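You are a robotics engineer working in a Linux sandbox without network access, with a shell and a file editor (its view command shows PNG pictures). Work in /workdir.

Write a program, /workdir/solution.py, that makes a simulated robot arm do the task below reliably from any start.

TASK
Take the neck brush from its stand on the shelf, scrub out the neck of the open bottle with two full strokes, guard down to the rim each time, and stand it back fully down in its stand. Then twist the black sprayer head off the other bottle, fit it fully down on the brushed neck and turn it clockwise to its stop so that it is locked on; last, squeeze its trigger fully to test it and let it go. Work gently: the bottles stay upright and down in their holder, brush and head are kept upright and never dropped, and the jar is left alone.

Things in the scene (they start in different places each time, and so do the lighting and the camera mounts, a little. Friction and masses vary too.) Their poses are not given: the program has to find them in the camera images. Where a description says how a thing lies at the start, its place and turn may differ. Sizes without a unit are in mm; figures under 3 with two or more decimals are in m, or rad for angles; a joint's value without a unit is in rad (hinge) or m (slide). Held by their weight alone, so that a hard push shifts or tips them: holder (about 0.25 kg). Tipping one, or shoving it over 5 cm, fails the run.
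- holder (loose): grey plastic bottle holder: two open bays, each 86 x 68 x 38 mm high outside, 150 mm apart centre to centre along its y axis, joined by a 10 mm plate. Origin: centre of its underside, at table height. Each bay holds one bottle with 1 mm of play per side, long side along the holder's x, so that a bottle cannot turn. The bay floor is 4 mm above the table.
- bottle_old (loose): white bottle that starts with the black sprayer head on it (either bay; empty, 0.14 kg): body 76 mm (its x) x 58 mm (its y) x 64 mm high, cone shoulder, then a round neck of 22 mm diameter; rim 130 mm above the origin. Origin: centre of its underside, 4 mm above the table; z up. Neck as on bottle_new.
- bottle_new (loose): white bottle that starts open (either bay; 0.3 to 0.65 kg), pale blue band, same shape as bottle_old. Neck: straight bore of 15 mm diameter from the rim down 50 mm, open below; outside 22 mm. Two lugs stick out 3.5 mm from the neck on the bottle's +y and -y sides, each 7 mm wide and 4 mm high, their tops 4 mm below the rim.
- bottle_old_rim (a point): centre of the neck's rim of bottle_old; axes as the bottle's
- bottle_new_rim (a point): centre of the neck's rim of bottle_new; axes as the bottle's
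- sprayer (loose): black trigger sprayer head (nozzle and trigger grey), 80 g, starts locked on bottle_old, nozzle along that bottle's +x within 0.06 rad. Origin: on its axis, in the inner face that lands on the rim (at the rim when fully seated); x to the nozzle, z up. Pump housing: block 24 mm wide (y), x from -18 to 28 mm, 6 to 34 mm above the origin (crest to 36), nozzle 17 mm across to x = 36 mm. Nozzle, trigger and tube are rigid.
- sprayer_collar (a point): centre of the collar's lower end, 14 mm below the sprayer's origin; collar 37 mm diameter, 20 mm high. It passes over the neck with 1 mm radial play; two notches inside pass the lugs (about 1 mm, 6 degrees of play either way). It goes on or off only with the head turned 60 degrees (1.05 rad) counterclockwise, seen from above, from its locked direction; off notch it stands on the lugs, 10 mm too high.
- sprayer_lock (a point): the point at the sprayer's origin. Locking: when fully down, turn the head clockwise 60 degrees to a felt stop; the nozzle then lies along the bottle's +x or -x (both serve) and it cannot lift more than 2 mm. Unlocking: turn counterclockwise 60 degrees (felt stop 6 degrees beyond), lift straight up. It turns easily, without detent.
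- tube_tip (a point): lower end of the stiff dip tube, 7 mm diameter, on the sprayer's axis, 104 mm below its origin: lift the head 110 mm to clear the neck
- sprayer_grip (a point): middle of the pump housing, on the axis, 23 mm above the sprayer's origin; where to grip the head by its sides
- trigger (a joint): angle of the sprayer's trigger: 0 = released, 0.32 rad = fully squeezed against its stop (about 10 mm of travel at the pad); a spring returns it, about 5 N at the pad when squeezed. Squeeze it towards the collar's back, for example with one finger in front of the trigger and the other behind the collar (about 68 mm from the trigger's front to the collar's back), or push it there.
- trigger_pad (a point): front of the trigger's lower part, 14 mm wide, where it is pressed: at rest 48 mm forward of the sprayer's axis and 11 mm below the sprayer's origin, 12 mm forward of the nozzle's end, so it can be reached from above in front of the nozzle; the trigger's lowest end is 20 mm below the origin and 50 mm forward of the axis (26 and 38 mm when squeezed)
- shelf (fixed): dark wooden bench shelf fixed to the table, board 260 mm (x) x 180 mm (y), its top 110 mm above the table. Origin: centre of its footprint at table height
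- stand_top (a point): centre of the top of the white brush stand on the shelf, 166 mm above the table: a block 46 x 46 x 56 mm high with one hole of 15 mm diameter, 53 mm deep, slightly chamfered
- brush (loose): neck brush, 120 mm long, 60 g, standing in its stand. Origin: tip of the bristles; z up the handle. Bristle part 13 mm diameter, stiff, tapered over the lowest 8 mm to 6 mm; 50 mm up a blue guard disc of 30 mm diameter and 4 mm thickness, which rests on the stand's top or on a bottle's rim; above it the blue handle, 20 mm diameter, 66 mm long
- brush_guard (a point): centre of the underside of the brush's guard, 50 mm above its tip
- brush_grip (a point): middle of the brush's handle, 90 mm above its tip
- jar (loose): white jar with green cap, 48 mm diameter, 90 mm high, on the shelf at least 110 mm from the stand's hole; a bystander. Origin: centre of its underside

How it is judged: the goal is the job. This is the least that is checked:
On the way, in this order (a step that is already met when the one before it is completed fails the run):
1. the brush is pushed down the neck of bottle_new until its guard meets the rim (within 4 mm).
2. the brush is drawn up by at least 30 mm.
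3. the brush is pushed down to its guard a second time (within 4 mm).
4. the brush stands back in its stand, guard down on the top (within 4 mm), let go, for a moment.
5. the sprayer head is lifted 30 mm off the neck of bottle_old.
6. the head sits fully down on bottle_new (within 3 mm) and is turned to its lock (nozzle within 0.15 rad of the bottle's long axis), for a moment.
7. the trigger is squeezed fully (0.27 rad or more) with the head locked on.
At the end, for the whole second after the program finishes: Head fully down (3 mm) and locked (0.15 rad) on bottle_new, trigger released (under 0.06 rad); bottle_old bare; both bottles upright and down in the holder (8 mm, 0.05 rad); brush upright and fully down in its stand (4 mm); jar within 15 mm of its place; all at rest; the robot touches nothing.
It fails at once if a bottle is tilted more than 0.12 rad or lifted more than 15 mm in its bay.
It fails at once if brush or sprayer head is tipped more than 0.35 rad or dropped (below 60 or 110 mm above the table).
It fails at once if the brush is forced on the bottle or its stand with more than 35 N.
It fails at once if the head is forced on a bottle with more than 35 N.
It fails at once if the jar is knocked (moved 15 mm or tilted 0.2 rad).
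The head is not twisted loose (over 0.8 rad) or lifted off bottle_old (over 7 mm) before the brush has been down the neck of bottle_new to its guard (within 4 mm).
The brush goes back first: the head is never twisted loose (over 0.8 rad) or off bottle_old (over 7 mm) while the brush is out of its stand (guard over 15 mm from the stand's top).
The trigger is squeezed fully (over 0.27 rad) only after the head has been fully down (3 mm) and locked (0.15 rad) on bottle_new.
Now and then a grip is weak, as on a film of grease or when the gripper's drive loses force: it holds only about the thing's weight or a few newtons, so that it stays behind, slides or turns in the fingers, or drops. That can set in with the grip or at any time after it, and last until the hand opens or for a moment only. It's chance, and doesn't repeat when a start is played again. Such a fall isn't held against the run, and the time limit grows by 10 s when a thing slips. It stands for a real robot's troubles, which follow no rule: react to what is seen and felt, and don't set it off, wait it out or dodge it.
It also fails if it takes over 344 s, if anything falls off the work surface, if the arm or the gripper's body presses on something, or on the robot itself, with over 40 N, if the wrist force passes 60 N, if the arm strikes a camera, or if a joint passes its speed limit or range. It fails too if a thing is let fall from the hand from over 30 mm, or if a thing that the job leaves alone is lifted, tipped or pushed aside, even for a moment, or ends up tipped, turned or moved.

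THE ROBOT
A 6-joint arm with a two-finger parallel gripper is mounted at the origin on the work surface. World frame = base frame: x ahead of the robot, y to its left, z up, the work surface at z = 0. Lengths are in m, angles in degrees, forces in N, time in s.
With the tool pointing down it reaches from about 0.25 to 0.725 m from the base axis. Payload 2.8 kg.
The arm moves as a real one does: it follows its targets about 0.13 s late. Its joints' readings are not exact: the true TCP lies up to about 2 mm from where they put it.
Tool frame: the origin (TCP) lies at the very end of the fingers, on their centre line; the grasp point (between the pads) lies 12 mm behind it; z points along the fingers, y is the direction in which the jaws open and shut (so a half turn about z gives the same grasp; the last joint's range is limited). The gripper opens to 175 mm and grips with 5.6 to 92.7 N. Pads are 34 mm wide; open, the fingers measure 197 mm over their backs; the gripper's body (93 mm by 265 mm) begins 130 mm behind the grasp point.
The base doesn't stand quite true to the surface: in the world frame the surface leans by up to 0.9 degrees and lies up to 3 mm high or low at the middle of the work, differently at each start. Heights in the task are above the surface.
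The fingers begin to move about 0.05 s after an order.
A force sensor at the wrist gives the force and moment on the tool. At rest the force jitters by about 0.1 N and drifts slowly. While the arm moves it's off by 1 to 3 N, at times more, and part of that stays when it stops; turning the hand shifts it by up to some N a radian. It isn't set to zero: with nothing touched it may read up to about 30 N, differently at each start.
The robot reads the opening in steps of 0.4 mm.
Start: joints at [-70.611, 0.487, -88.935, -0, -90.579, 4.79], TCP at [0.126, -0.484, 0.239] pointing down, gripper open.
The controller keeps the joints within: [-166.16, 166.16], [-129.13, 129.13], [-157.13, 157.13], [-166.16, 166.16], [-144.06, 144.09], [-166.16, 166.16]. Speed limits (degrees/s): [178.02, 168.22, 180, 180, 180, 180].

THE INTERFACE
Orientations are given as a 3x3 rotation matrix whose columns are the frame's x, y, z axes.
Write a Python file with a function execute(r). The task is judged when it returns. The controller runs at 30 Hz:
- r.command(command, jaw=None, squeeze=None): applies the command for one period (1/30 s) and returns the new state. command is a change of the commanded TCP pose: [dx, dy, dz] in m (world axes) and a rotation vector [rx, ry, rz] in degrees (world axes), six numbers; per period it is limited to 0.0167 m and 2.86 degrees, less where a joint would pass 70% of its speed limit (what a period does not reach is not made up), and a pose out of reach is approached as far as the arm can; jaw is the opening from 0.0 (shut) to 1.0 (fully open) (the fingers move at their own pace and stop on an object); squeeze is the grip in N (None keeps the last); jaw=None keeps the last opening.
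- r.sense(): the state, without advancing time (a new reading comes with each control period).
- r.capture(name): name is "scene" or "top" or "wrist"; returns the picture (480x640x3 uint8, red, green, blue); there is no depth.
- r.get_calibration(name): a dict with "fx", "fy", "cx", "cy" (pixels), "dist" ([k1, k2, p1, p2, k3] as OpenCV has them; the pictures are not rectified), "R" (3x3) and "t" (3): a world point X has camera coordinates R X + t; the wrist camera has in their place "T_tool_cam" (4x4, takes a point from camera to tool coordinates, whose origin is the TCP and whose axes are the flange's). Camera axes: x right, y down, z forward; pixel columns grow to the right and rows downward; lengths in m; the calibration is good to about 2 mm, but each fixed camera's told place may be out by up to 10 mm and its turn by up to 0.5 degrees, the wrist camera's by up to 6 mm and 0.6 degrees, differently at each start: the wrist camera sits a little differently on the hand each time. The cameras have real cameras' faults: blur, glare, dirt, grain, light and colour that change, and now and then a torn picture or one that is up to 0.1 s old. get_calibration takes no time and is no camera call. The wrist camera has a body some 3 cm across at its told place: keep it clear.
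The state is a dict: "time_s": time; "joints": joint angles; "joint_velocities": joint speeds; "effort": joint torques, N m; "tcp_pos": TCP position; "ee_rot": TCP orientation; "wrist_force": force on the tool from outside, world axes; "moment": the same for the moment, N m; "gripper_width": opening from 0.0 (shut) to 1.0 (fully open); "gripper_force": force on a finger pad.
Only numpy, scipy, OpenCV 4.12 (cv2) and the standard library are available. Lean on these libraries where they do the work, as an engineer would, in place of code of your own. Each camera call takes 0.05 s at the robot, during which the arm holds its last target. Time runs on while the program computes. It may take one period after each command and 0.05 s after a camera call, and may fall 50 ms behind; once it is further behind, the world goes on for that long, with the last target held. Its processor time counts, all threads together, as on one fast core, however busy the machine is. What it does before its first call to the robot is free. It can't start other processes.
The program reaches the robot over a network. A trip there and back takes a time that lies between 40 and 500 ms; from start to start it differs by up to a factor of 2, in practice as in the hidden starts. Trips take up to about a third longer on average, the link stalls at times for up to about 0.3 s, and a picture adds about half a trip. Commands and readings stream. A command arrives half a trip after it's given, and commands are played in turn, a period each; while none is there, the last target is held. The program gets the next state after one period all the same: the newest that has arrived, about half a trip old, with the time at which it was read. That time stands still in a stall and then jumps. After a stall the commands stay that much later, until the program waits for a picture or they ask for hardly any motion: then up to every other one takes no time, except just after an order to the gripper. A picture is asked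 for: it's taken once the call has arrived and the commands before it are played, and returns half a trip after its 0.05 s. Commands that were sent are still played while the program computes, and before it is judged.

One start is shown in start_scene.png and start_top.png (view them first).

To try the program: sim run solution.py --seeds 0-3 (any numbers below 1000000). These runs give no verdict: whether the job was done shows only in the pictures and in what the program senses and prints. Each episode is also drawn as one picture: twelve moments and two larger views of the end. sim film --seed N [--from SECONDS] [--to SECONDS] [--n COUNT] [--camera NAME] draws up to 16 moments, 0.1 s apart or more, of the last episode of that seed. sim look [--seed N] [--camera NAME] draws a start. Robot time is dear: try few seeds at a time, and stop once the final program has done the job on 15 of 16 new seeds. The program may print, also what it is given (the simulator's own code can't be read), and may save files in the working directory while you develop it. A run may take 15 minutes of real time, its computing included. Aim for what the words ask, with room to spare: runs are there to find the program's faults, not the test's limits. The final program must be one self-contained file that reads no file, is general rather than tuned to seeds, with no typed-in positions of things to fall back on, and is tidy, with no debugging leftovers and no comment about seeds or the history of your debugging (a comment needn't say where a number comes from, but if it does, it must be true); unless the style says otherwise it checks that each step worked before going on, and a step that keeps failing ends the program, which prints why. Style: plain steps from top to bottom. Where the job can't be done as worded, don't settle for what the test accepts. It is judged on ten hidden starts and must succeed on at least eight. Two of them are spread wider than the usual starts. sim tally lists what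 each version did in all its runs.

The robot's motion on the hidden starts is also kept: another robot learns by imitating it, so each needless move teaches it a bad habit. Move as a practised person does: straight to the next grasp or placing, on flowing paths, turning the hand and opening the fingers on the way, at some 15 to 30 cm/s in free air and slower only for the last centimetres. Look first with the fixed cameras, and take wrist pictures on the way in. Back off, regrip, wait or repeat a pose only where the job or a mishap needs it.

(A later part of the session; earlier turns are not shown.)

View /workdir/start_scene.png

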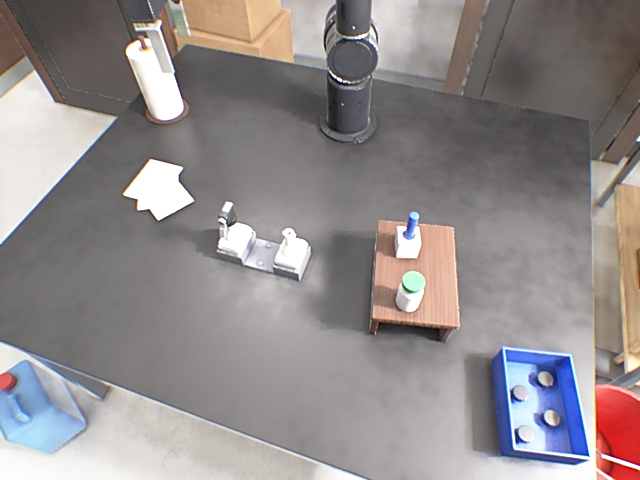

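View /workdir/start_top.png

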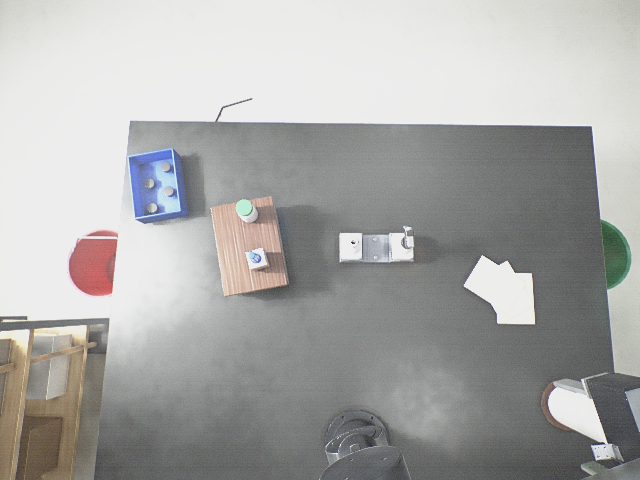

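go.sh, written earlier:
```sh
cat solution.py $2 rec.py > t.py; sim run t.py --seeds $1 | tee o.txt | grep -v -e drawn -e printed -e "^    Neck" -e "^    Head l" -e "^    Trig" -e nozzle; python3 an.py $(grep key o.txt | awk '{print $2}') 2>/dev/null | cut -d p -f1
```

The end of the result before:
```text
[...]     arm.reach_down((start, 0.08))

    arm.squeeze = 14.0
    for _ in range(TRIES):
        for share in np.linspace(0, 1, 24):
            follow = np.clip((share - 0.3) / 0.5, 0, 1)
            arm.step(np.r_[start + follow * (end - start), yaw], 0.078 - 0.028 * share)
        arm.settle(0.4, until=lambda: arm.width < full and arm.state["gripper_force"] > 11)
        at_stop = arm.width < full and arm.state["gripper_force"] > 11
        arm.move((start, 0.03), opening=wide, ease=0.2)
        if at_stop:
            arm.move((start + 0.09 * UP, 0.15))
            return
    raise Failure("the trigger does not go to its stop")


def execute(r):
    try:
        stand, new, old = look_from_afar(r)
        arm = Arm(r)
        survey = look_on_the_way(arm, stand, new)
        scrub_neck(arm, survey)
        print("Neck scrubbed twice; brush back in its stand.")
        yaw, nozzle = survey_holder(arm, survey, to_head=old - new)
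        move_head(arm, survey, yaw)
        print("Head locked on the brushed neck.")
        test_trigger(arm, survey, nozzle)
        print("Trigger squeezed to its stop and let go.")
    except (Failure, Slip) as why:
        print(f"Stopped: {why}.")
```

```bash
cd /workdir && wc -l solution.py && sed -n 1,480p solution.py
```

```bash
cd /workdir && sed -n 480,960p solution.py
```

```text
949 solution.py
"""Scrub the open bottle's neck, move the sprayer head onto it and test the trigger.

The fixed cameras say roughly where things are. The wrist camera, calibrated on
the edges of the robot's own fingers, places them on the way in, and the wrist
force confirms each contact. Grips are light, so that a thing that meets an
obstacle slides in the fingers before it is forced.

Lengths are in m and angles in rad. The hand always points down; its yaw is the
direction of the tool's x axis. The steps of the job are in execute(), at the end.
"""
from collections import deque, namedtuple
from functools import partial
from itertools import cycle

import cv2
import numpy as np
from scipy.ndimage import map_coordinates
from scipy.optimize import least_squares
from scipy.spatial.transform import Rotation

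cv2.setNumThreads(1)

# Heights above the table.
SHOULDER = 0.068
RIM = 0.134
STAND = 0.166
MOUTH = {"stand": STAND, "new": RIM}    # of the two holes that things go into

# The things.
BAY_SPACING = 0.150
BRISTLES = 0.050            # the brush's tip below its guard
GUARD_TOP = 0.004           # above the guard's underside
HANDLE_TOP = 0.070          # likewise
HANDLE_WIDTH = 0.020
HOUSING_WIDTH = 0.024
COLLAR_TOP = 0.006          # above the head's origin
COLLAR_DEPTH = 0.014        # below it
TUBE = 0.104
NOTCH_TURN = np.radians(60)
SEATED = 0.005              # felt this near its seat, the head is past the lugs and down

# The hand.
RATE = 30
MAX_OPENING = 0.175
OPENING = 0.058
SQUEEZE = 10.0
BRUSH_HOLD = 0.020          # fingertips above the guard's underside
HEAD_HOLD = 0.015           # fingertips above the head's origin
CLEARANCE = 0.026           # of the carried tube above the rims
CARRY_HEIGHT = 0.30         # fingertips; the brush then clears the jar
FAST = 0.27                 # m/s in free air
TURN_SPEED = 1.2            # rad/s
TRIES = 4

UP = np.array([0.0, 0.0, 1.0])

Shot = namedtuple("Shot", "image state")
Circle = namedtuple("Circle", "centre score")
Sighting = namedtuple("Sighting", "name height shot pixel spread")


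class Failure(Exception):
    """The job cannot go on."""


class Slip(Exception):
    """The thing is not in the fingers as it should be and must be gripped again."""


def heading(yaw):
    return np.array([np.cos(yaw), np.sin(yaw), 0.0])


def bearing(vector):
    return np.arctan2(vector[1], vector[0])


def outward(yaw, place):
    """Of yaw and its half turn, the one that points away from the robot at place."""
    return bearing(place) + (yaw - bearing(place) + np.pi / 2) % np.pi - np.pi / 2


def at_height(point, z):
    return np.array([point[0], point[1], z])


def apart(a, b):
    return np.linalg.norm(a[:2] - b[:2])


def pose(rotation, position):
    matrix = np.eye(4)
    matrix[:3, :3], matrix[:3, 3] = rotation, position
    return matrix


# ---------------------------------------------------------------- pictures

def intrinsics(cal):
    return np.array([[cal["fx"], 0, cal["cx"]], [0, cal["fy"], cal["cy"]], [0, 0, 1.0]])


def undistorted(image, cal):
    return cv2.undistort(image, intrinsics(cal), np.array(cal["dist"])).astype(np.float32)


def brightness(image):
    return image.mean(axis=2)


def not_blue(image):
    return image[..., 0] - image[..., 2]


class View:
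    """An undistorted picture and the pose of the camera that took it."""

    def __init__(self, image, cal, camera_pose):
        self.image = image
        self.eye = camera_pose[:3, 3]
        self.matrix = intrinsics(cal) @ np.linalg.inv(camera_pose)[:3]

    def project(self, points):
        p = points @ self.matrix[:, :3].T + self.matrix[:, 3]
        return p[..., :2] / p[..., 2:]

    def plan(self, centre, half_x, half_y, step, yaw=0.0):
        """The picture redrawn on the level plane through centre, and each pixel's point."""
        rows, cols = round(half_x / step), round(half_y / step)
        down, across = step * heading(yaw), step * heading(yaw + np.pi / 2)
        corner = centre - rows * down - cols * across
        to_picture = self.matrix @ np.vstack([np.c_[across, down, corner], [0, 0, 1]])
        image = cv2.warpPerspective(self.image, to_picture, (2 * cols + 1, 2 * rows + 1),
                                    flags=cv2.INTER_LINEAR | cv2.WARP_INVERSE_MAP,
                                    borderMode=cv2.BORDER_REPLICATE)
        i, j = np.indices(image.shape[:2])
        return image, corner + i[..., None] * down + j[..., None] * across


def peak(score):
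    return np.unravel_index(score.argmax(), score.shape)


def in_reach(points):
    distance = np.linalg.norm(points[..., :2], axis=-1)
    return (distance > 0.22) & (distance < 0.78)


def match_holder(view, centre, half_x, half_y, yaws, step):
    """Best fit of two white bottles in a grey holder: score, centre and yaw."""
    image, points = view.plan(centre, half_x, half_y, step)
    white = image.min(axis=2)
    n = round(0.135 / step)
    grid = np.moveaxis(np.mgrid[-n:n + 1, -n:n + 1], 0, -1) * step
    points = points[n:-n, n:-n]
    reachable = in_reach(points)
    fits = []
    for yaw in yaws:
        x, y = abs(grid @ heading(yaw)[:2]), abs(grid @ heading(yaw + np.pi / 2)[:2])
        bottles = np.maximum(x - 0.038, abs(y - BAY_SPACING / 2) - 0.029)
        holder = np.maximum(x - 0.043, y - 0.109)
        pattern = 2 * np.clip(0.5 - bottles / step, 0, 1) + np.clip(0.5 - holder / step, 0, 1)
        score = cv2.matchTemplate(white, pattern.astype(np.float32), cv2.TM_CCOEFF_NORMED)
        score *= reachable
        fits.append((score.max(), points[peak(score)], yaw))
    return max(fits, key=lambda fit: fit[0])


def spot_brush(views):
    """The small blue spot that all the views agree on: its strength and place."""
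    votes = []
    for view in views:
        image, points = view.plan(np.array([0.4, 0, STAND + HANDLE_TOP / 2]), 0.4, 0.76, 0.004)
        blue = cv2.GaussianBlur(image[..., 2] - image[..., :2].max(axis=2), (0, 0), 1.75)
        spots = cv2.morphologyEx(blue, cv2.MORPH_TOPHAT, np.ones((13, 13), np.uint8))
        votes.append(cv2.GaussianBlur(cv2.dilate(spots, np.ones((7, 7), np.uint8)), (0, 0), 2))
    score = np.prod(votes, axis=0) ** (1 / len(votes)) * in_reach(points)
    return score.max(), points[peak(score)]


def find_circle(view, guess, radius, reach, shade, arc=np.ones_like):
    """A level circle, darker inside in the given shade, within reach of guess.

    arc weights the directions in which its edge shows. The score runs from 0 to 1.
    """
    step = 0.0005
    half = reach + radius + 0.004
    image, points = view.plan(guess, half, half, step)
    image = cv2.GaussianBlur(shade(image), (0, 0), 1.2)
    radius = radius / step

    # Where do the gradients all round a ring point outwards?
    gx, gy = np.gradient(image)
    size = np.hypot(gx, gy) + 2.0
    n = round(radius) + 4
    x, y = np.mgrid[-n:n + 1, -n:n + 1]
    angle = np.arctan2(y, x)
    ring = np.exp(-0.5 * (np.hypot(x, y) - radius) ** 2) * arc(angle)
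    ring /= ring.sum()
    score = (cv2.filter2D(gx / size, -1, ring * np.cos(angle))
             + cv2.filter2D(gy / size, -1, ring * np.sin(angle)))
    score[np.linalg.norm(points - guess, axis=2) > reach] = -1
    best = peak(score)

    # Refine on the edge as found along spokes.
    angle = np.linspace(-np.pi, np.pi, 48, endpoint=False)
    spokes = np.c_[np.cos(angle), np.sin(angle)][arc(angle) > 0]
    radii = radius + np.arange(-3.5, 3.6, 0.25)
    profiles = map_coordinates(image, np.moveaxis(best + spokes[:, None] * radii[:, None], -1, 0))
    slope = np.maximum(np.gradient(profiles, axis=1), 1e-3)
    edge = np.average(np.broadcast_to(radii, slope.shape), axis=1, weights=slope ** 4)
    weight = np.minimum(slope.max(axis=1) / np.median(slope.max(axis=1)), 1)
    fit = least_squares(lambda q: np.r_[weight * (edge - radius - spokes @ q[:2] - q[2]), q[2]],
                        np.zeros(3), loss="cauchy", f_scale=0.4)
    return Circle(points[best] + np.r_[fit.x[:2] * step, 0], score[best])


def find_bore(view, guess, reach):
    return find_circle(view, guess, 0.007, reach, brightness)


def find_guard(view, guess, reach):
    """The brush's guard, by the side of it that the handle does not hide."""
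    near = bearing(view.eye - guess)
    return find_circle(view, guess, 0.0146, reach, not_blue, lambda a: np.cos(a - near) > -0.2)


def find_collar(view, guess, reach, head_yaw):
    """The head's collar, by the arcs that show on both sides of the housing."""
    return find_circle(view, guess, 0.0187, reach, brightness,
                       lambda a: abs(np.sin(a - head_yaw)) > 0.74)


def patch_brightness(view, centre, half_x, half_y, yaw):
    return view.plan(centre, half_x, half_y, 0.001, yaw)[0].mean()


# ---------------------------------------------------------------- wrist camera

# Straight edges of one finger, from and to, in the tool frame; y counts from the pad's face.
FINGER_EDGES = np.array([
    [[16.6, 10.6, -6.0], [16.6, 11.6, -60.0]],      # back, lower half
    [[16.6, 11.6, -60.0], [16.6, 12.8, -120.0]],    # back, upper half
    [[16.6, 4.0, 0.0], [16.6, 10.2, 0.0]],          # tip
    [[14.5, -0.15, -1.0], [-14.0, -0.15, -1.0]],    # pad, lower end
    [[-16.0, -0.1, -4.0], [-16.0, -0.1, -70.0]],    # pad, far side
    [[14.5, 2.85, -79.7], [-12.0, 2.85, -79.7]],    # pad, upper end
]) / 1000


class WristCamera:
    """The wrist camera; it learns where it sits from the open fingers in its pictures."""

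    SHIFTS = np.mgrid[-8:8.1:0.5, -8:8.1:0.5, -6:6.1:3].reshape(3, -1).T / 1000
    SPREAD = np.array([0.003] * 3 + [0.005] * 3)

    def __init__(self, cal):
        self.cal = cal
        self.error = np.zeros(6)    # shift and turn away from the told mount
        self.votes = np.zeros(len(self.SHIFTS))
        self.shots = []

    def mount(self, error):
        told = np.array(self.cal["T_tool_cam"])
        return pose(Rotation.from_rotvec(error[3:]).as_matrix() @ told[:3, :3],
                    told[:3, 3] + error[:3])

    def view(self, shot):
        hand = pose(shot.state["ee_rot"], shot.state["tcp_pos"])
        return View(shot.image, self.cal, hand @ self.mount(self.error))

    def over(self, point, yaw, height):
        """Where the fingertips go, at a height, to put the camera straight above point."""
        x, y = self.mount(self.error)[:2, 3]
        return at_height(point - x * heading(yaw) + y * heading(yaw + np.pi / 2), height)

    def calibrate(self, shot):
        """Add a picture of the empty, open hand and fit the mount to all such pictures."""
        self.shots.append(shot)
        self.votes += self.vote(shot)
        self.error = np.r_[self.SHIFTS[self.votes.argmax()], 0, 0, 0]
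        for _ in range(2):
            found = zip(*map(self.measure_edges, self.shots))
            points, pixels, normals = map(np.concatenate, found)

            def misfit(error):
                offsets = View(None, self.cal, self.mount(error)).project(points) - pixels
                return np.r_[error / self.SPREAD, (offsets * normals).sum(axis=1) / 0.3]

            self.error = least_squares(misfit, self.error, x_scale=0.001, loss="soft_l1").x

    def edges(self, shot, error):
        """The hand's view, 12 points along each finger edge and each edge's picture normal."""
        view = View(shot.image, self.cal, self.mount(error))
        ends = FINGER_EDGES + [0, shot.state["gripper_width"] * MAX_OPENING / 2, 0]
        ends = np.r_[ends, ends * [1, -1, 1]]
        along = view.project(ends[:, 1]) - view.project(ends[:, 0])
        normals = along[:, ::-1] * [-1, 1] / np.linalg.norm(along, axis=1, keepdims=True)
        return view, np.linspace(ends[:, 0], ends[:, 1], 12, axis=1), normals

    @staticmethod
    def contrast(slopes):
        """Colour slope across an edge, in thirds because what lies behind it changes."""
        thirds = slopes.reshape(*slopes.shape[:-2], 3, 4, 3).mean(axis=-2)
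        return np.linalg.norm(thirds, axis=-1)

    def vote(self, shot):
        """How well the finger edges match the picture for each shift of the camera."""
        view, lines, normals = self.edges(shot, np.zeros(6))
        image = cv2.GaussianBlur(shot.image, (0, 0), 0.9)
        gx, gy = (cv2.Sobel(image, -1, *axis, scale=1 / 8) for axis in ((1, 0), (0, 1)))
        votes = 0
        for line, (nx, ny) in zip(lines, normals):
            pixels = view.project(line - self.SHIFTS[:, None]).astype(np.float32)
            slopes = cv2.remap(cv2.addWeighted(gx, nx, gy, ny, 0), pixels, None, cv2.INTER_LINEAR)
            contrast = self.contrast(slopes)
            votes += (contrast / (contrast + 6)).mean(axis=1)
        return votes

    def measure_edges(self, shot):
        """Each edge's middle, the pixel where it is seen and its normal, weighted by contrast."""
        view, lines, normals = self.edges(shot, self.error)
        image = cv2.GaussianBlur(shot.image, (0, 0), 0.6)
        offsets = np.linspace(-2.5, 2.5, 51)
        pixels = view.project(lines)
        seen, weights = [], []
        for line, normal in zip(pixels, normals):
            across = (line + offsets[:, None, None] * normal).astype(np.float32)
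            profiles = cv2.remap(image, across, None, cv2.INTER_CUBIC)
            contrast = self.contrast(np.gradient(profiles, offsets, axis=0)).mean(axis=1)
            offset = offsets[contrast.argmax()]
            seen.append(line[6] + offset * normal)
            weights.append(min(contrast.max() / 15, 1) * (abs(offset) < 2.3))
        return lines[:, 6], np.array(seen), normals * np.array(weights)[:, None]


class Survey:
    """Upright things on a slightly leaning table, fitted to their wrist camera sightings."""

    SPREAD = np.array([0.002, 0.007, 0.007])

    def __init__(self, camera, middle):
        self.camera = camera
        self.middle = middle
        self.table = np.zeros(3)    # height at the middle of the work, slope along x and y
        self.places = {}
        self.sightings = []
        self.drops = []             # felt heights of the stand's top above the open neck's rim

    def above(self, place, height, table):
        floor = table[0] + table[1:] @ (place - self.middle[:2])
        return np.r_[place - height * table[1:], floor + height]

    def point(self, name, height):
        """The point on a thing's axis at a height above the table."""
        return self.above(self.places[name], height, self.table)

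    def seen(self, name):
        return any(s.name == name for s in self.sightings)

    def expect(self, name, point):
        """Say where a thing is now. Sightings at its former place still help place the table."""
        if self.seen(name):
            former = f"former place {len(self.places)}"
            self.places[former] = self.places[name]
            self.sightings = [s._replace(name=former) if s.name == name else s
                              for s in self.sightings]
        self.places[name] = point[:2].copy()

    def add(self, name, height, shot, circle):
        view = self.camera.view(shot)
        # Faint and slanting sightings count for less.
        slant = apart(view.eye, circle.centre) / (view.eye[2] - circle.centre[2])
        spread = (0.3 + slant ** 2) / circle.score ** 2
        self.sightings.append(Sighting(name, height, shot, view.project(circle.centre), spread))
        self.fit()

    def add_drop(self, drop):
        self.drops.append(drop)
        self.fit()

    def fit(self):
        views = [self.camera.view(s.shot) for s in self.sightings]
        names = list(filter(self.seen, self.places))

        def misfit(q):
            table, places = q[:3], dict(zip(names, q[3:].reshape(-1, 2)))
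            seen = [(v.project(self.above(places[s.name], s.height, table)) - s.pixel) / s.spread
                    for v, s in zip(views, self.sightings)]
            drop = STAND - RIM + table[1:] @ (self.places["stand"] - self.places["new"])
            return np.concatenate([table / self.SPREAD, np.subtract(self.drops, drop) / 0.001, *seen])

        start = np.concatenate([self.table, *(self.places[name] for name in names)])
        q = least_squares(misfit, start, x_scale=0.001, loss="soft_l1", f_scale=2).x
        self.table = q[:3]
        self.places.update(zip(names, q[3:].reshape(-1, 2)))


# ---------------------------------------------------------------- arm

class Arm:
    """Smooth moves, grips and touches over a link whose readings come late."""

    def __init__(self, robot):
        self.robot = robot
        self.cal = robot.get_calibration("wrist")
        self.state = robot.sense()
        self.recent = deque([self.state], maxlen=6)
        self.target = np.r_[self.state["tcp_pos"], bearing(self.state["ee_rot"][:, 0])]
        self.velocity = np.zeros(4)
        self.trail = None           # end of a path that the next move is to flow on from
        self.lags = [0.7]
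        self.free_force = self.state["wrist_force"][2]
        self.feel_from = 0.0        # earlier readings belong to an earlier move
        self.contacts = []          # the hand's heights since it was last free
        self.held = None            # width of the thing in the fingers
        self.faltered = False       # whether the pads' force has sagged since the grip
        self.squeeze = SQUEEZE

    @property
    def pos(self):
        return self.target[:3]

    @property
    def yaw(self):
        return self.target[3]

    @property
    def width(self):
        return self.state["gripper_width"] * MAX_OPENING

    @property
    def lag(self):
        """Seconds from a command to the reading that shows it done."""
        return max(np.median(self.lags[-90:]), 0.25)

    def push(self):
        """Upward force on the hand."""
        return self.state["wrist_force"][2] - self.free_force

    def twist(self):
        return np.mean([state["moment"][2] for state in self.recent])

    def step(self, target, opening=None):
        self.velocity, self.target = target - self.target, target
        self.state = self.robot.command([*self.velocity[:3], 0, 0, np.degrees(self.velocity[3])],
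                                        jaw=None if opening is None else opening / MAX_OPENING,
                                        squeeze=self.squeeze)
        self.recent.append(self.state)

    def brake(self):
        self.trail = None
        periods = int(np.linalg.norm(self.velocity * [1, 1, 1, 0.15]) * RATE / 0.04)
        for velocity in np.linspace(self.velocity, 0, periods + 2)[1:-1]:
            self.step(self.target + velocity)

    def check_grip(self):
        if self.held:
            self.faltered |= self.state["gripper_force"] < 0.7 * SQUEEZE
            if self.width < self.held - 0.0025:
                self.brake()
                raise Slip("it slid out of the fingers")

    def hold(self, seconds, opening=None):
        for _ in range(round(seconds * RATE)):
            self.step(self.target, opening)
            self.check_grip()

    def settle(self, extra=0.15, until=lambda: False):
        """Stand still until the readings have caught up with the commands."""
        end = self.state["time_s"] + self.lag + extra
        while self.state["time_s"] < end and not until():
            self.hold(1 / RATE)

    def move(self, *legs, opening=None, until=lambda: False, ease=0.4, stop=True):
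        """Flow through legs of (point, speed) or (point, speed, yaw); False if cut short.

        Corners, start and stop are rounded over ease seconds. Without stop, the next move
        must follow at once, with the same ease.
        """
```

```text
        """
        window = np.hanning(round(ease * RATE) + 2)[1:-1]
        trail = np.tile(self.target, (len(window) - 1, 1)) if self.trail is None else self.trail
        corners, times = [trail[-1]], [0.0]
        for point, speed, *yaw in legs:
            corners.append(np.r_[point, yaw or corners[-1][3]])
            change = corners[-1] - corners[-2]
            times.append(times[-1] + max(np.linalg.norm(change[:3]) / speed,
                                         abs(change[3]) / TURN_SPEED, 1 / RATE))
        periods = int(times[-1] * RATE) + (len(window) if stop else 1)
        line = np.r_[trail, np.transpose([np.interp(np.arange(1, periods + 1) / RATE, times, axis)
                                          for axis in np.transpose(corners)])]
        path = np.transpose([np.convolve(axis, window / window.sum(), "valid") for axis in line.T])
        self.trail = None if stop else line[1 - len(window):]
        for i, target in enumerate(path):
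            self.step(target, opening)
            passed = np.linalg.norm(path[:i + 1, :3] - self.state["tcp_pos"], axis=1).argmin()
            if passed > len(window) and np.linalg.norm(self.velocity[:3]) * RATE > 0.2:
                self.lags.append((i - passed) / RATE)
            self.check_grip()
            if until():
                self.brake()
                return False
        return True

    def picture(self):
        """A wrist picture, taken at rest in free air."""
        self.hold(0.3)
        image = self.robot.capture("wrist")
        self.state = self.robot.sense()
        self.free_force = self.state["wrist_force"][2]
        # Commands are relative, so keep the target true; part of a small gap is only friction.
        gap = self.state["tcp_pos"] - self.pos
        self.target = self.target + np.r_[gap, 0] * (1 if np.linalg.norm(gap) > 0.003 else 0.3)
        self.check_grip()
        return Shot(undistorted(image, self.cal), self.state)

    def grip(self, width):
        """Close on a thing of the given width and see that it is held."""
        def firm():
            return self.state["gripper_force"] > 0.7 * SQUEEZE and abs(self.width - width) < 0.002

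        for _ in range(TRIES):
            self.hold(0.1)
            self.hold(0.1, opening=0.0)
            self.settle(0.7, until=firm)
            if firm():
                self.held, self.faltered = width, False
                return
            if self.width < width / 2:
                break
            self.release(width + 0.015)
            self.settle()
        raise Slip("the fingers did not close firmly on it")

    def release(self, opening=OPENING):
        self.held = None
        self.hold(0.2, opening=opening)

    def regrip(self):
        """Open and close again on a thing that is standing in its place."""
        print("The grip faltered; gripping again.")
        width = self.held
        self.release(width + 0.015)
        self.settle()
        self.grip(width)

    def lift(self, *legs, **manner):
        """Draw the held thing up and carry it; if the grip falters on the way up, start over."""
        start = self.pos.copy()
        for _ in range(TRIES):
            if self.faltered:
                self.regrip()
            if self.move(*legs, **manner,
                         until=lambda: self.faltered and apart(self.pos, start) < 0.001):
                return
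            self.settle()
            self.descend((start, 0.04))
        raise Failure("the grip keeps faltering")

    def felt(self, force=3.0):
        """Whether the hand has been pushed up in two readings running."""
        if self.push() > force and self.state["time_s"] > self.feel_from:
            self.contacts.append(self.state["tcp_pos"][2])
        else:
            self.contacts = []
        return len(self.contacts) >= 2

    def descend(self, *legs):
        """Follow legs down; False if something stops the hand on the way."""
        self.feel_from, self.contacts = self.state["time_s"] + self.lag, []
        # The sensor errs in motion, so a push must be larger there, and last when the arm stops.
        while not self.move(*legs, until=lambda: self.felt(6.0)):
            self.settle(until=lambda: not self.felt())
            if self.contacts:
                return False
            legs = [leg for leg in legs if leg[0][2] < self.pos[2]] or legs[-1:]
        return True

    def reach_down(self, *legs):
        """Follow legs down round a thing with the open fingers."""
        if not self.descend(*legs):
            raise Slip("the fingers ran into it")

    def press(self, *legs, beyond):
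        """Follow legs down to where contact is expected, and creep on by up to beyond.

        Returns the hand's height at first contact, or None if nothing firm was met.
        """
        goal = legs[-1][0] - 0.0006 * UP
        if self.descend(*legs[:-1], (goal, *legs[-1][1:])):
            self.settle(0.2, until=self.felt)
        if not self.contacts:
            self.move((goal - beyond * UP, 0.0012 / self.lag), until=self.felt, ease=0.1)
            self.settle(until=self.felt)
        return self.contacts[0] if self.contacts else None

    def resting_height(self, touch):
        """Where the hand rests after a press; beyond the arm's spring, the thing has slid."""
        return min(touch, self.pos[2] + 0.002)


# ---------------------------------------------------------------- looking

def look_from_afar(robot):
    """Rough places of the brush, the open bottle and the one with the head."""
    for _ in range(TRIES):
        views = []
        for name in ("top", "scene"):
            cal = robot.get_calibration(name)
            views.append(View(undistorted(robot.capture(name), cal), cal,
                              np.linalg.inv(pose(cal["R"], cal["t"]))))
        top = views[0]
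        _, centre, yaw = match_holder(top, np.array([0.45, 0, SHOULDER]), 0.45, 0.8,
                                      np.radians(np.arange(-90, 90, 10)), 0.008)
        match, centre, yaw = match_holder(top, centre, 0.155, 0.155,
                                          yaw + np.radians(np.arange(-8, 9, 2)), 0.003)
        blue, brush = spot_brush(views)

        # The head darkens the middle of its bottle.
        necks = [centre + side * BAY_SPACING / 2 * heading(yaw + np.pi / 2) for side in (1, -1)]
        light = [patch_brightness(top, at_height(neck, 0.11), 0.02, 0.016, yaw) for neck in necks]
        old, new = (necks[i] for i in np.argsort(light))
        if match > 0.5 and blue > 25 and np.ptp(light) > 0.04 * max(light):
            return brush, new, old
    raise Failure("the fixed cameras do not show the holder and the brush clearly")


def sight(arm, survey, name, height, finder, shot=None, pictures=3):
    """Place a thing with the wrist camera, starting with shot if given; False if not found."""
    expected = previous = survey.point(name, height)
    known = survey.seen(name)
    for _ in range(pictures):
        shot = shot or arm.picture()
        view = survey.camera.view(shot)
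        circle, enough = finder(view, expected, 0.03), 0.6
        if circle.score < enough and known:
            # In glare a faint circle will do, if it lies where the thing was seen before.
            circle, enough = finder(view, expected, 0.004), 0.45
        if circle.score > enough:
            moved = known and apart(circle.centre, expected) > 0.006
            if not moved or apart(circle.centre, previous) < 0.0015:
                if moved:
                    survey.expect(name, circle.centre)
                survey.add(name, height, shot, circle)
                return True
            previous = circle.centre
        shot = None
    return False


def look_on_the_way(arm, stand, new):
    """Swing towards the brush and take one picture of it and the open bottle."""
    middle = (stand + new) / 2
    yaw = outward(bearing(stand - new) + np.pi / 2, middle)
    lookout = at_height(middle - 0.07 * heading(yaw), max(0.29, 0.63 * apart(stand, new)))
    halfway = (arm.pos + lookout) / 2
    halfway[:2] *= max(1, 0.36 / np.linalg.norm(halfway[:2]))
    arm.move((halfway, 0.3, (arm.yaw + yaw) / 2), (lookout, 0.3, yaw),
             opening=OPENING, ease=0.6)

    shot = arm.picture()
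    survey = Survey(WristCamera(arm.cal), middle)
    survey.camera.calibrate(shot)
    survey.expect("stand", stand)
    survey.expect("new", new)
    sight(arm, survey, "stand", STAND + GUARD_TOP, find_guard, shot, pictures=1)
    sight(arm, survey, "new", RIM, find_bore, shot, pictures=1)
    return survey


def over_hole(arm, survey, name):
    """The way up and across to where the wrist camera looks straight down into a hole."""
    lookout = survey.camera.over(survey.point(name, MOUTH[name]), arm.yaw, CARRY_HEIGHT)
    return (at_height(arm.pos, CARRY_HEIGHT), 0.17), (lookout, FAST)


def look_into_hole(arm, survey, name):
    sight(arm, survey, name, MOUTH[name], find_bore)
    if not survey.seen(name):
        raise Failure("the wrist camera does not see the open neck")


# ---------------------------------------------------------------- brush

def look_at_brush(arm, survey, name):
    """Hover over the brush where it stands, in its stand or in the neck, and place it."""
    arm.move((survey.point(name, MOUTH[name] + HANDLE_TOP + 0.025), FAST), ease=0.6)
    shot = arm.picture()
    survey.camera.calibrate(shot)
    if not sight(arm, survey, name, MOUTH[name] + GUARD_TOP, find_guard, shot):
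        raise Failure("the brush does not stand where it should; it may have fallen")


def insert_brush(arm, survey, name, hold):
    """Lower the brush into a hole; where the hand should end, and the height of contact."""
    for _ in range(TRIES):
        down = survey.point(name, MOUTH[name] + hold)
        touch = arm.press((down + (BRISTLES + 0.035) * UP, 0.2),
                          (down + (BRISTLES + 0.004) * UP, 0.12),
                          (down + (BRISTLES - 0.015) * UP, 0.011 / arm.lag),
                          (down + 0.005 * UP, 0.07), (down, 0.02), beyond=0.006)
        if touch is None or touch < down[2] + BRISTLES - 0.005:
            return down, touch
        print("The bristles missed the hole; looking again.")
        arm.move(*over_hole(arm, survey, name))
        look_into_hole(arm, survey, name)
    raise Failure("the brush does not go into the hole")


def check_guard_down(down, touch, tolerance):
    if touch is None:
        raise Slip("it gave way in the fingers")
    if abs(touch - down[2]) > tolerance:
        raise Slip(f"it has moved {abs(touch - down[2]) * 1000:.0f} mm in the fingers")


def scrub_neck(arm, survey):
    """Take the brush, make two full strokes in the open neck and stand it back."""
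    place, strokes = "stand", 0
    for _ in range(TRIES + 1):
        try:
            look_at_brush(arm, survey, place)
            if place == "stand" and strokes == 2:
                return
            down, hold = survey.point(place, MOUTH[place] + BRUSH_HOLD), BRUSH_HOLD
            arm.reach_down((down + 0.05 * UP, 0.1), (down, 0.1))
            arm.grip(HANDLE_WIDTH)

            if place == "stand":
                gripped = arm.state["tcp_pos"][2]
                arm.lift(*over_hole(arm, survey, "new"), ease=0.6)
                look_into_hole(arm, survey, "new")
                place, hold = "new", down[2] - survey.point("stand", STAND)[2]
                down, touch = insert_brush(arm, survey, "new", hold)
                check_guard_down(down, touch, 0.007)
                unmoved = not arm.faltered and abs(touch - down[2]) < 0.004
                down[2], strokes = arm.resting_height(touch) - 0.0003, 1
                if unmoved:
                    survey.add_drop(gripped - touch)
                hold = down[2] - survey.point("new", RIM)[2]
            while strokes < 2:
                arm.lift((down + 0.045 * UP, 0.11), stop=False)
                touch = arm.press((down + 0.003 * UP, 0.11), (down, 0.02), beyond=0.005)
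                check_guard_down(down, touch, 0.004)
                if arm.faltered:
                    raise Slip("the grip faltered during a stroke")
                strokes += 1

            stand = survey.point("stand", STAND)
            arm.lift((at_height(down, CARRY_HEIGHT), 0.17), (at_height(stand, CARRY_HEIGHT), FAST),
                     stop=False)
            place = "stand"
            check_guard_down(*insert_brush(arm, survey, "stand", hold), 0.005)
            arm.release()
            return
        except Slip as slip:
            print(f"Looking for the brush again: {slip}.")
            arm.release()
            clear = max(arm.pos[2], MOUTH[place] + HANDLE_TOP + 0.025)
            arm.move((at_height(arm.pos, clear), 0.15))
    raise Failure("the brush keeps slipping")


# ---------------------------------------------------------------- head

def look_at_head(arm, survey, yaw, clear):
    """Rise to the height clear, go and look straight down on the head, and place it."""
    lookout = survey.camera.over(survey.point("head", RIM), yaw, RIM + 0.095)
    arm.move((at_height(arm.pos, max(arm.pos[2], clear)), 0.17), (lookout, FAST, yaw),
             ease=0.6)
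    shot = arm.picture()
    survey.camera.calibrate(shot)
    if not sight(arm, survey, "head", RIM, partial(find_collar, head_yaw=yaw), shot):
        raise Failure("the head is not on its bottle; it may have fallen")
    return shot


def survey_holder(arm, survey, to_head):
    """Come over from the stand and place the head and the brushed neck.

    Returns the hand's yaw for gripping the locked head, and the direction of its nozzle.
    """
    def long_axis():
        head, neck = survey.point("head", RIM), survey.point("new", RIM)
        return outward(bearing(neck - head) + np.pi / 2, head)

    survey.expect("head", survey.point("new", RIM) + to_head)
    shot = look_at_head(arm, survey, long_axis(), STAND + HANDLE_TOP + 0.035)
    sight(arm, survey, "new", RIM, find_bore, shot)
    head, yaw = survey.point("head", RIM), long_axis()
    if abs(apart(head, survey.point("new", RIM)) - BAY_SPACING) > 0.006:
        raise Failure("the head and the open neck are not a bay apart")

    # Only at the nozzle's end does the dark housing show between two strips of white bottle.
    view = survey.camera.view(shot)
    housing = []
    for end in (yaw, yaw + np.pi):
        strip = brightness(view.plan(head + 0.03 * UP + 0.023 * heading(end),
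                                     0.003, 0.019, 0.001, yaw)[0]).mean(axis=0)
        housing.append(np.r_[strip[:5], strip[-5:]].mean() - strip[9:-9].mean())
    return yaw, yaw + np.pi * np.argmax(housing)


def regrip_head(arm, survey):
    """Loosen the fingers, feel for the collar's top and grip again at the proper height.

    Returns how far the head stands above its seat.
    """
    arm.release(HOUSING_WIDTH + 0.005)
    arm.move((at_height(arm.pos, arm.state["tcp_pos"][2] + 0.003), 0.03), ease=0.1)
    arm.settle()
    lowest = survey.point("head", RIM + COLLAR_TOP - 0.010)[2]
    touch = arm.press((arm.pos.copy(), 0.01), beyond=arm.pos[2] - lowest)
    if touch is None:
        raise Failure("the fingers do not find the head's collar")
    origin = touch - COLLAR_TOP
    arm.move((at_height(arm.pos, origin + HEAD_HOLD), 0.04), ease=0.2)
    arm.grip(HOUSING_WIDTH)
    arm.move((arm.pos - 0.001 * UP, 0.02), ease=0.1)
    return origin - survey.point("head", RIM)[2]


def retake_head(arm, survey):
    """Find a head that was lost over a bottle, where it may stand high, and grip it."""
    arm.release()
    look_at_head(arm, survey, arm.yaw, RIM + 0.075)
    grip = survey.point("head", RIM + COLLAR_DEPTH + COLLAR_TOP + 0.006)
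    arm.reach_down((grip + 0.04 * UP, 0.15), (grip, 0.06))
    arm.grip(HOUSING_WIDTH)
    return regrip_head(arm, survey)


def seat_head(arm, survey, notch):
    """Lower the head, held above the brushed neck or in it, until it is fully down."""
    slow = 0.006 / arm.lag
    shifts = cycle([np.zeros(3), *(0.0025 * heading(notch + a * np.pi / 2) for a in (0, 2, 1, 3))])
    turns = cycle((0.15, -0.15, 0.0))
    shift, turn = np.zeros(3), 0.0
    for _ in range(TRIES + 2):
        seat = survey.point("new", RIM + HEAD_HOLD) + shift
        legs = [(seat + (COLLAR_DEPTH + 0.003) * UP, 0.08, notch + turn), (seat, slow)]
        if arm.pos[2] > seat[2] + TUBE:
            legs = [(seat + (TUBE + CLEARANCE) * UP, 0.15), (seat + (TUBE + 0.003) * UP, 0.1),
                    (seat + (TUBE - 0.009) * UP, slow), *legs]
        else:
            arm.move((arm.pos + 0.004 * UP, 0.02), (seat + (COLLAR_DEPTH + 0.006) * UP, 0.02, notch + turn))
            legs = legs[1:]
        touch = arm.press(*legs, beyond=0.012)
        if touch and abs(touch - seat[2]) < SEATED:
            return at_height(seat, arm.resting_height(touch) + 0.0005)
        if touch and touch - seat[2] > TUBE / 2:
            print("The tube missed the neck; looking again.")
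            arm.move(*over_hole(arm, survey, "new"))
            look_into_hole(arm, survey, "new")
            continue
        print("The head did not stop at its seat; feeling where it is.")
        standing = regrip_head(arm, survey)
        if standing > COLLAR_DEPTH - 0.001:     # on the rim: take it by its middle again
            survey.expect("head", seat)
            standing, shift = retake_head(arm, survey), next(shifts)
        elif standing > SEATED:                 # on the lugs
            turn = next(turns)
        if standing < SEATED:
            return arm.pos.copy()
    raise Failure("the head does not go down on the neck")


def lock_head(arm, seat, yaw, free_twist):
    """Turn the seated head clockwise until its stop is felt; False if there is none."""
    for past in (0.08, 0.11, 0.14):
        arm.move((seat, 0.1), (seat, 0.1, yaw - past))
        arm.settle(0.25)
        rubbing = 0.002 * max(arm.push(), 0)
        if arm.twist() - free_twist > 0.035 + rubbing:
            return True
    return False


def move_head(arm, survey, yaw):
    """Twist the head off its bottle, fit it on the brushed neck and lock it."""
    notch = yaw + NOTCH_TURN
    free_twist = arm.state["moment"][2]
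    carried = False
    for attempt in range(TRIES + 1):
        try:
            if attempt == 0:
                grip = survey.point("head", RIM + HEAD_HOLD)
                arm.reach_down((grip + 0.04 * UP, 0.15, yaw), (grip, 0.08))
                arm.grip(HOUSING_WIDTH)
            seated = attempt > 0 and retake_head(arm, survey) < SEATED
            if not carried:
                start = arm.pos.copy()
                over = survey.point("new", RIM + HEAD_HOLD + TUBE + CLEARANCE)
                # A little past the notch, as the bottle follows within its bay's play.
                arm.move((start, 0.1, notch + 0.03))
                arm.lift((start + 0.01 * UP, 0.025), (at_height(start, over[2]), 0.15),
                         (over, 0.2, notch), stop=False)
                carried, seated = True, False
                survey.expect("head", survey.point("new", RIM))
            seat = arm.pos.copy() if seated else seat_head(arm, survey, notch)
            if lock_head(arm, seat, yaw, free_twist):
                return
            arm.move((seat, 0.1, notch))
            raise Slip("it turned without meeting its stop")
        except Slip as slip:
            print(f"Looking for the head again: {slip}.")
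    raise Failure("the head keeps slipping")


def test_trigger(arm, survey, nozzle):
    """Squeeze between trigger and collar, the hand following so that the bottle stays still."""
    wide, full = 0.086, 0.0566
    axis = survey.point("new", RIM - 0.015)
    start, end = (axis + offset * heading(nozzle) for offset in (0.0152, 0.0092))
    yaw = outward(nozzle, axis)
    yaw += np.pi / 2 if bearing(axis) - yaw > 1 else -np.pi / 2
    over = start + 0.066 * UP
    arm.release(wide)
    arm.move((at_height(arm.pos, over[2]), 0.12), (over, 0.1, yaw), stop=False)
    arm.reach_down((start, 0.08))

    arm.squeeze = 14.0
    for _ in range(TRIES):
        for share in np.linspace(0, 1, 24):
            follow = np.clip((share - 0.3) / 0.5, 0, 1)
            arm.step(np.r_[start + follow * (end - start), yaw], 0.078 - 0.028 * share)
        arm.settle(0.4, until=lambda: arm.width < full and arm.state["gripper_force"] > 11)
        at_stop = arm.width < full and arm.state["gripper_force"] > 11
        arm.move((start, 0.03), opening=wide, ease=0.2)
        if at_stop:
            arm.move((start + 0.09 * UP, 0.15))
            return
    raise Failure("the trigger does not go to its stop")


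def execute(r):
    try:
        stand, new, old = look_from_afar(r)
        arm = Arm(r)
        survey = look_on_the_way(arm, stand, new)
        scrub_neck(arm, survey)
        print("Neck scrubbed twice; brush back in its stand.")
        yaw, nozzle = survey_holder(arm, survey, to_head=old - new)
        move_head(arm, survey, yaw)
        print("Head locked on the brushed neck.")
        test_trigger(arm, survey, nozzle)
        print("Trigger squeezed to its stop and let go.")
    except (Failure, Slip) as why:
        print(f"Stopped: {why}.")
```

```bash
cd /workdir && cp solution.py solution_e7.py && python3 - <<'EOF'
s=open('solution.py').read()
def rep(a,b):
    global s
    assert s.count(a)==1,(a,s.count(a))
    s=s.replace(a,b)
rep("""            return np.concatenate([table / self.SPREAD, np.subtract(self.drops, drop) / 0.001, *seen])
""","""            felt = np.subtract(self.drops, drop) / 0.001
            return np.concatenate([table / self.SPREAD, felt, *seen])
""")
rep("""            arm.move((arm.pos + 0.004 * UP, 0.02), (seat + (COLLAR_DEPTH + 0.006) * UP, 0.02, notch + turn))
""","""            arm.move((arm.pos + 0.004 * UP, 0.02),
                     (seat + (COLLAR_DEPTH + 0.006) * UP, 0.02, notch + turn))
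""")
rep("""    def check_grip(self):
""","""    def check_grip(self):
        \"\"\"Note a sagging grip, and stop if the fingers have closed on nothing.\"\"\"
""")
rep("""        raise Failure("the wrist camera does not see the open neck")
""","""        raise Failure("the wrist camera does not see the hole")
""")
rep("""    free_twist = arm.state["moment"][2]
""","""    free_twist = arm.state["moment"][2]     # the hand is at rest in free air
""")
rep("""    wide, full = 0.086, 0.0566
""","""    wide, full = 0.086, 0.0566      # openings: clear of the trigger, and with it at its stop
""")
open('solution.py','w').write(s)
EOF
awk 'length>100{print FILENAME": "FNR}' solution.py; python3 -m pyflakes solution.py 2>&1 | head; grep -n -i "dbg\|seed" solution.py; for c in $(grep -oE '^[A-Z_]+ =' solution.py | tr -d ' ='); do n=$(grep -cw $c solution.py); [ $n -lt 2 ] && echo unused $c; done; cat go.sh; cat rec.py; sim --help 2>&1 | head -30
```

```text
cat solution.py $2 rec.py > t.py; sim run t.py --seeds $1 | tee o.txt | grep -v -e drawn -e printed -e nozzle; python3 an.py $(grep key o.txt | awk '{print $2}') 2>/dev/null | cut -d p -f1

import pickle as _pk
_inner = execute
class _Rec:
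    def __init__(s, r): s.r=r; s.log=[]; s.pics=[]; s.cum=np.zeros(6); s.p0=r.sense()
    def command(s,c,jaw=None,squeeze=None):
        st=s.r.command(c,jaw=jaw,squeeze=squeeze); s.cum=s.cum+c; s.log.append((s.cum,jaw,squeeze,st)); return st
    def sense(s): return s.r.sense()
    def get_calibration(s,n): return s.r.get_calibration(n)
    def capture(s,n):
        im=s.r.capture(n); s.pics.append((n,im,s.r.sense(),len(s.log))); return im
def execute(r):
    np.set_printoptions(precision=2,suppress=True,linewidth=170)
    R=_Rec(r); key=int(r.get_calibration('top')['t'][0]*1e6); print('key',key)
    try: _inner(R)
    finally:
        _pk.dump(dict(log=R.log,pics=R.pics,p0=R.p0,cal={n:r.get_calibration(n) for n in('top','scene','wrist')},dbg=globals().get('DBG')),open(f'd/r_{key}.pkl','wb'))
usage: sim [-h] {run,look,film,tally} ...

positional arguments:
  {run,look,film,tally}

options:
  -h, --help            show this help message and exit
```

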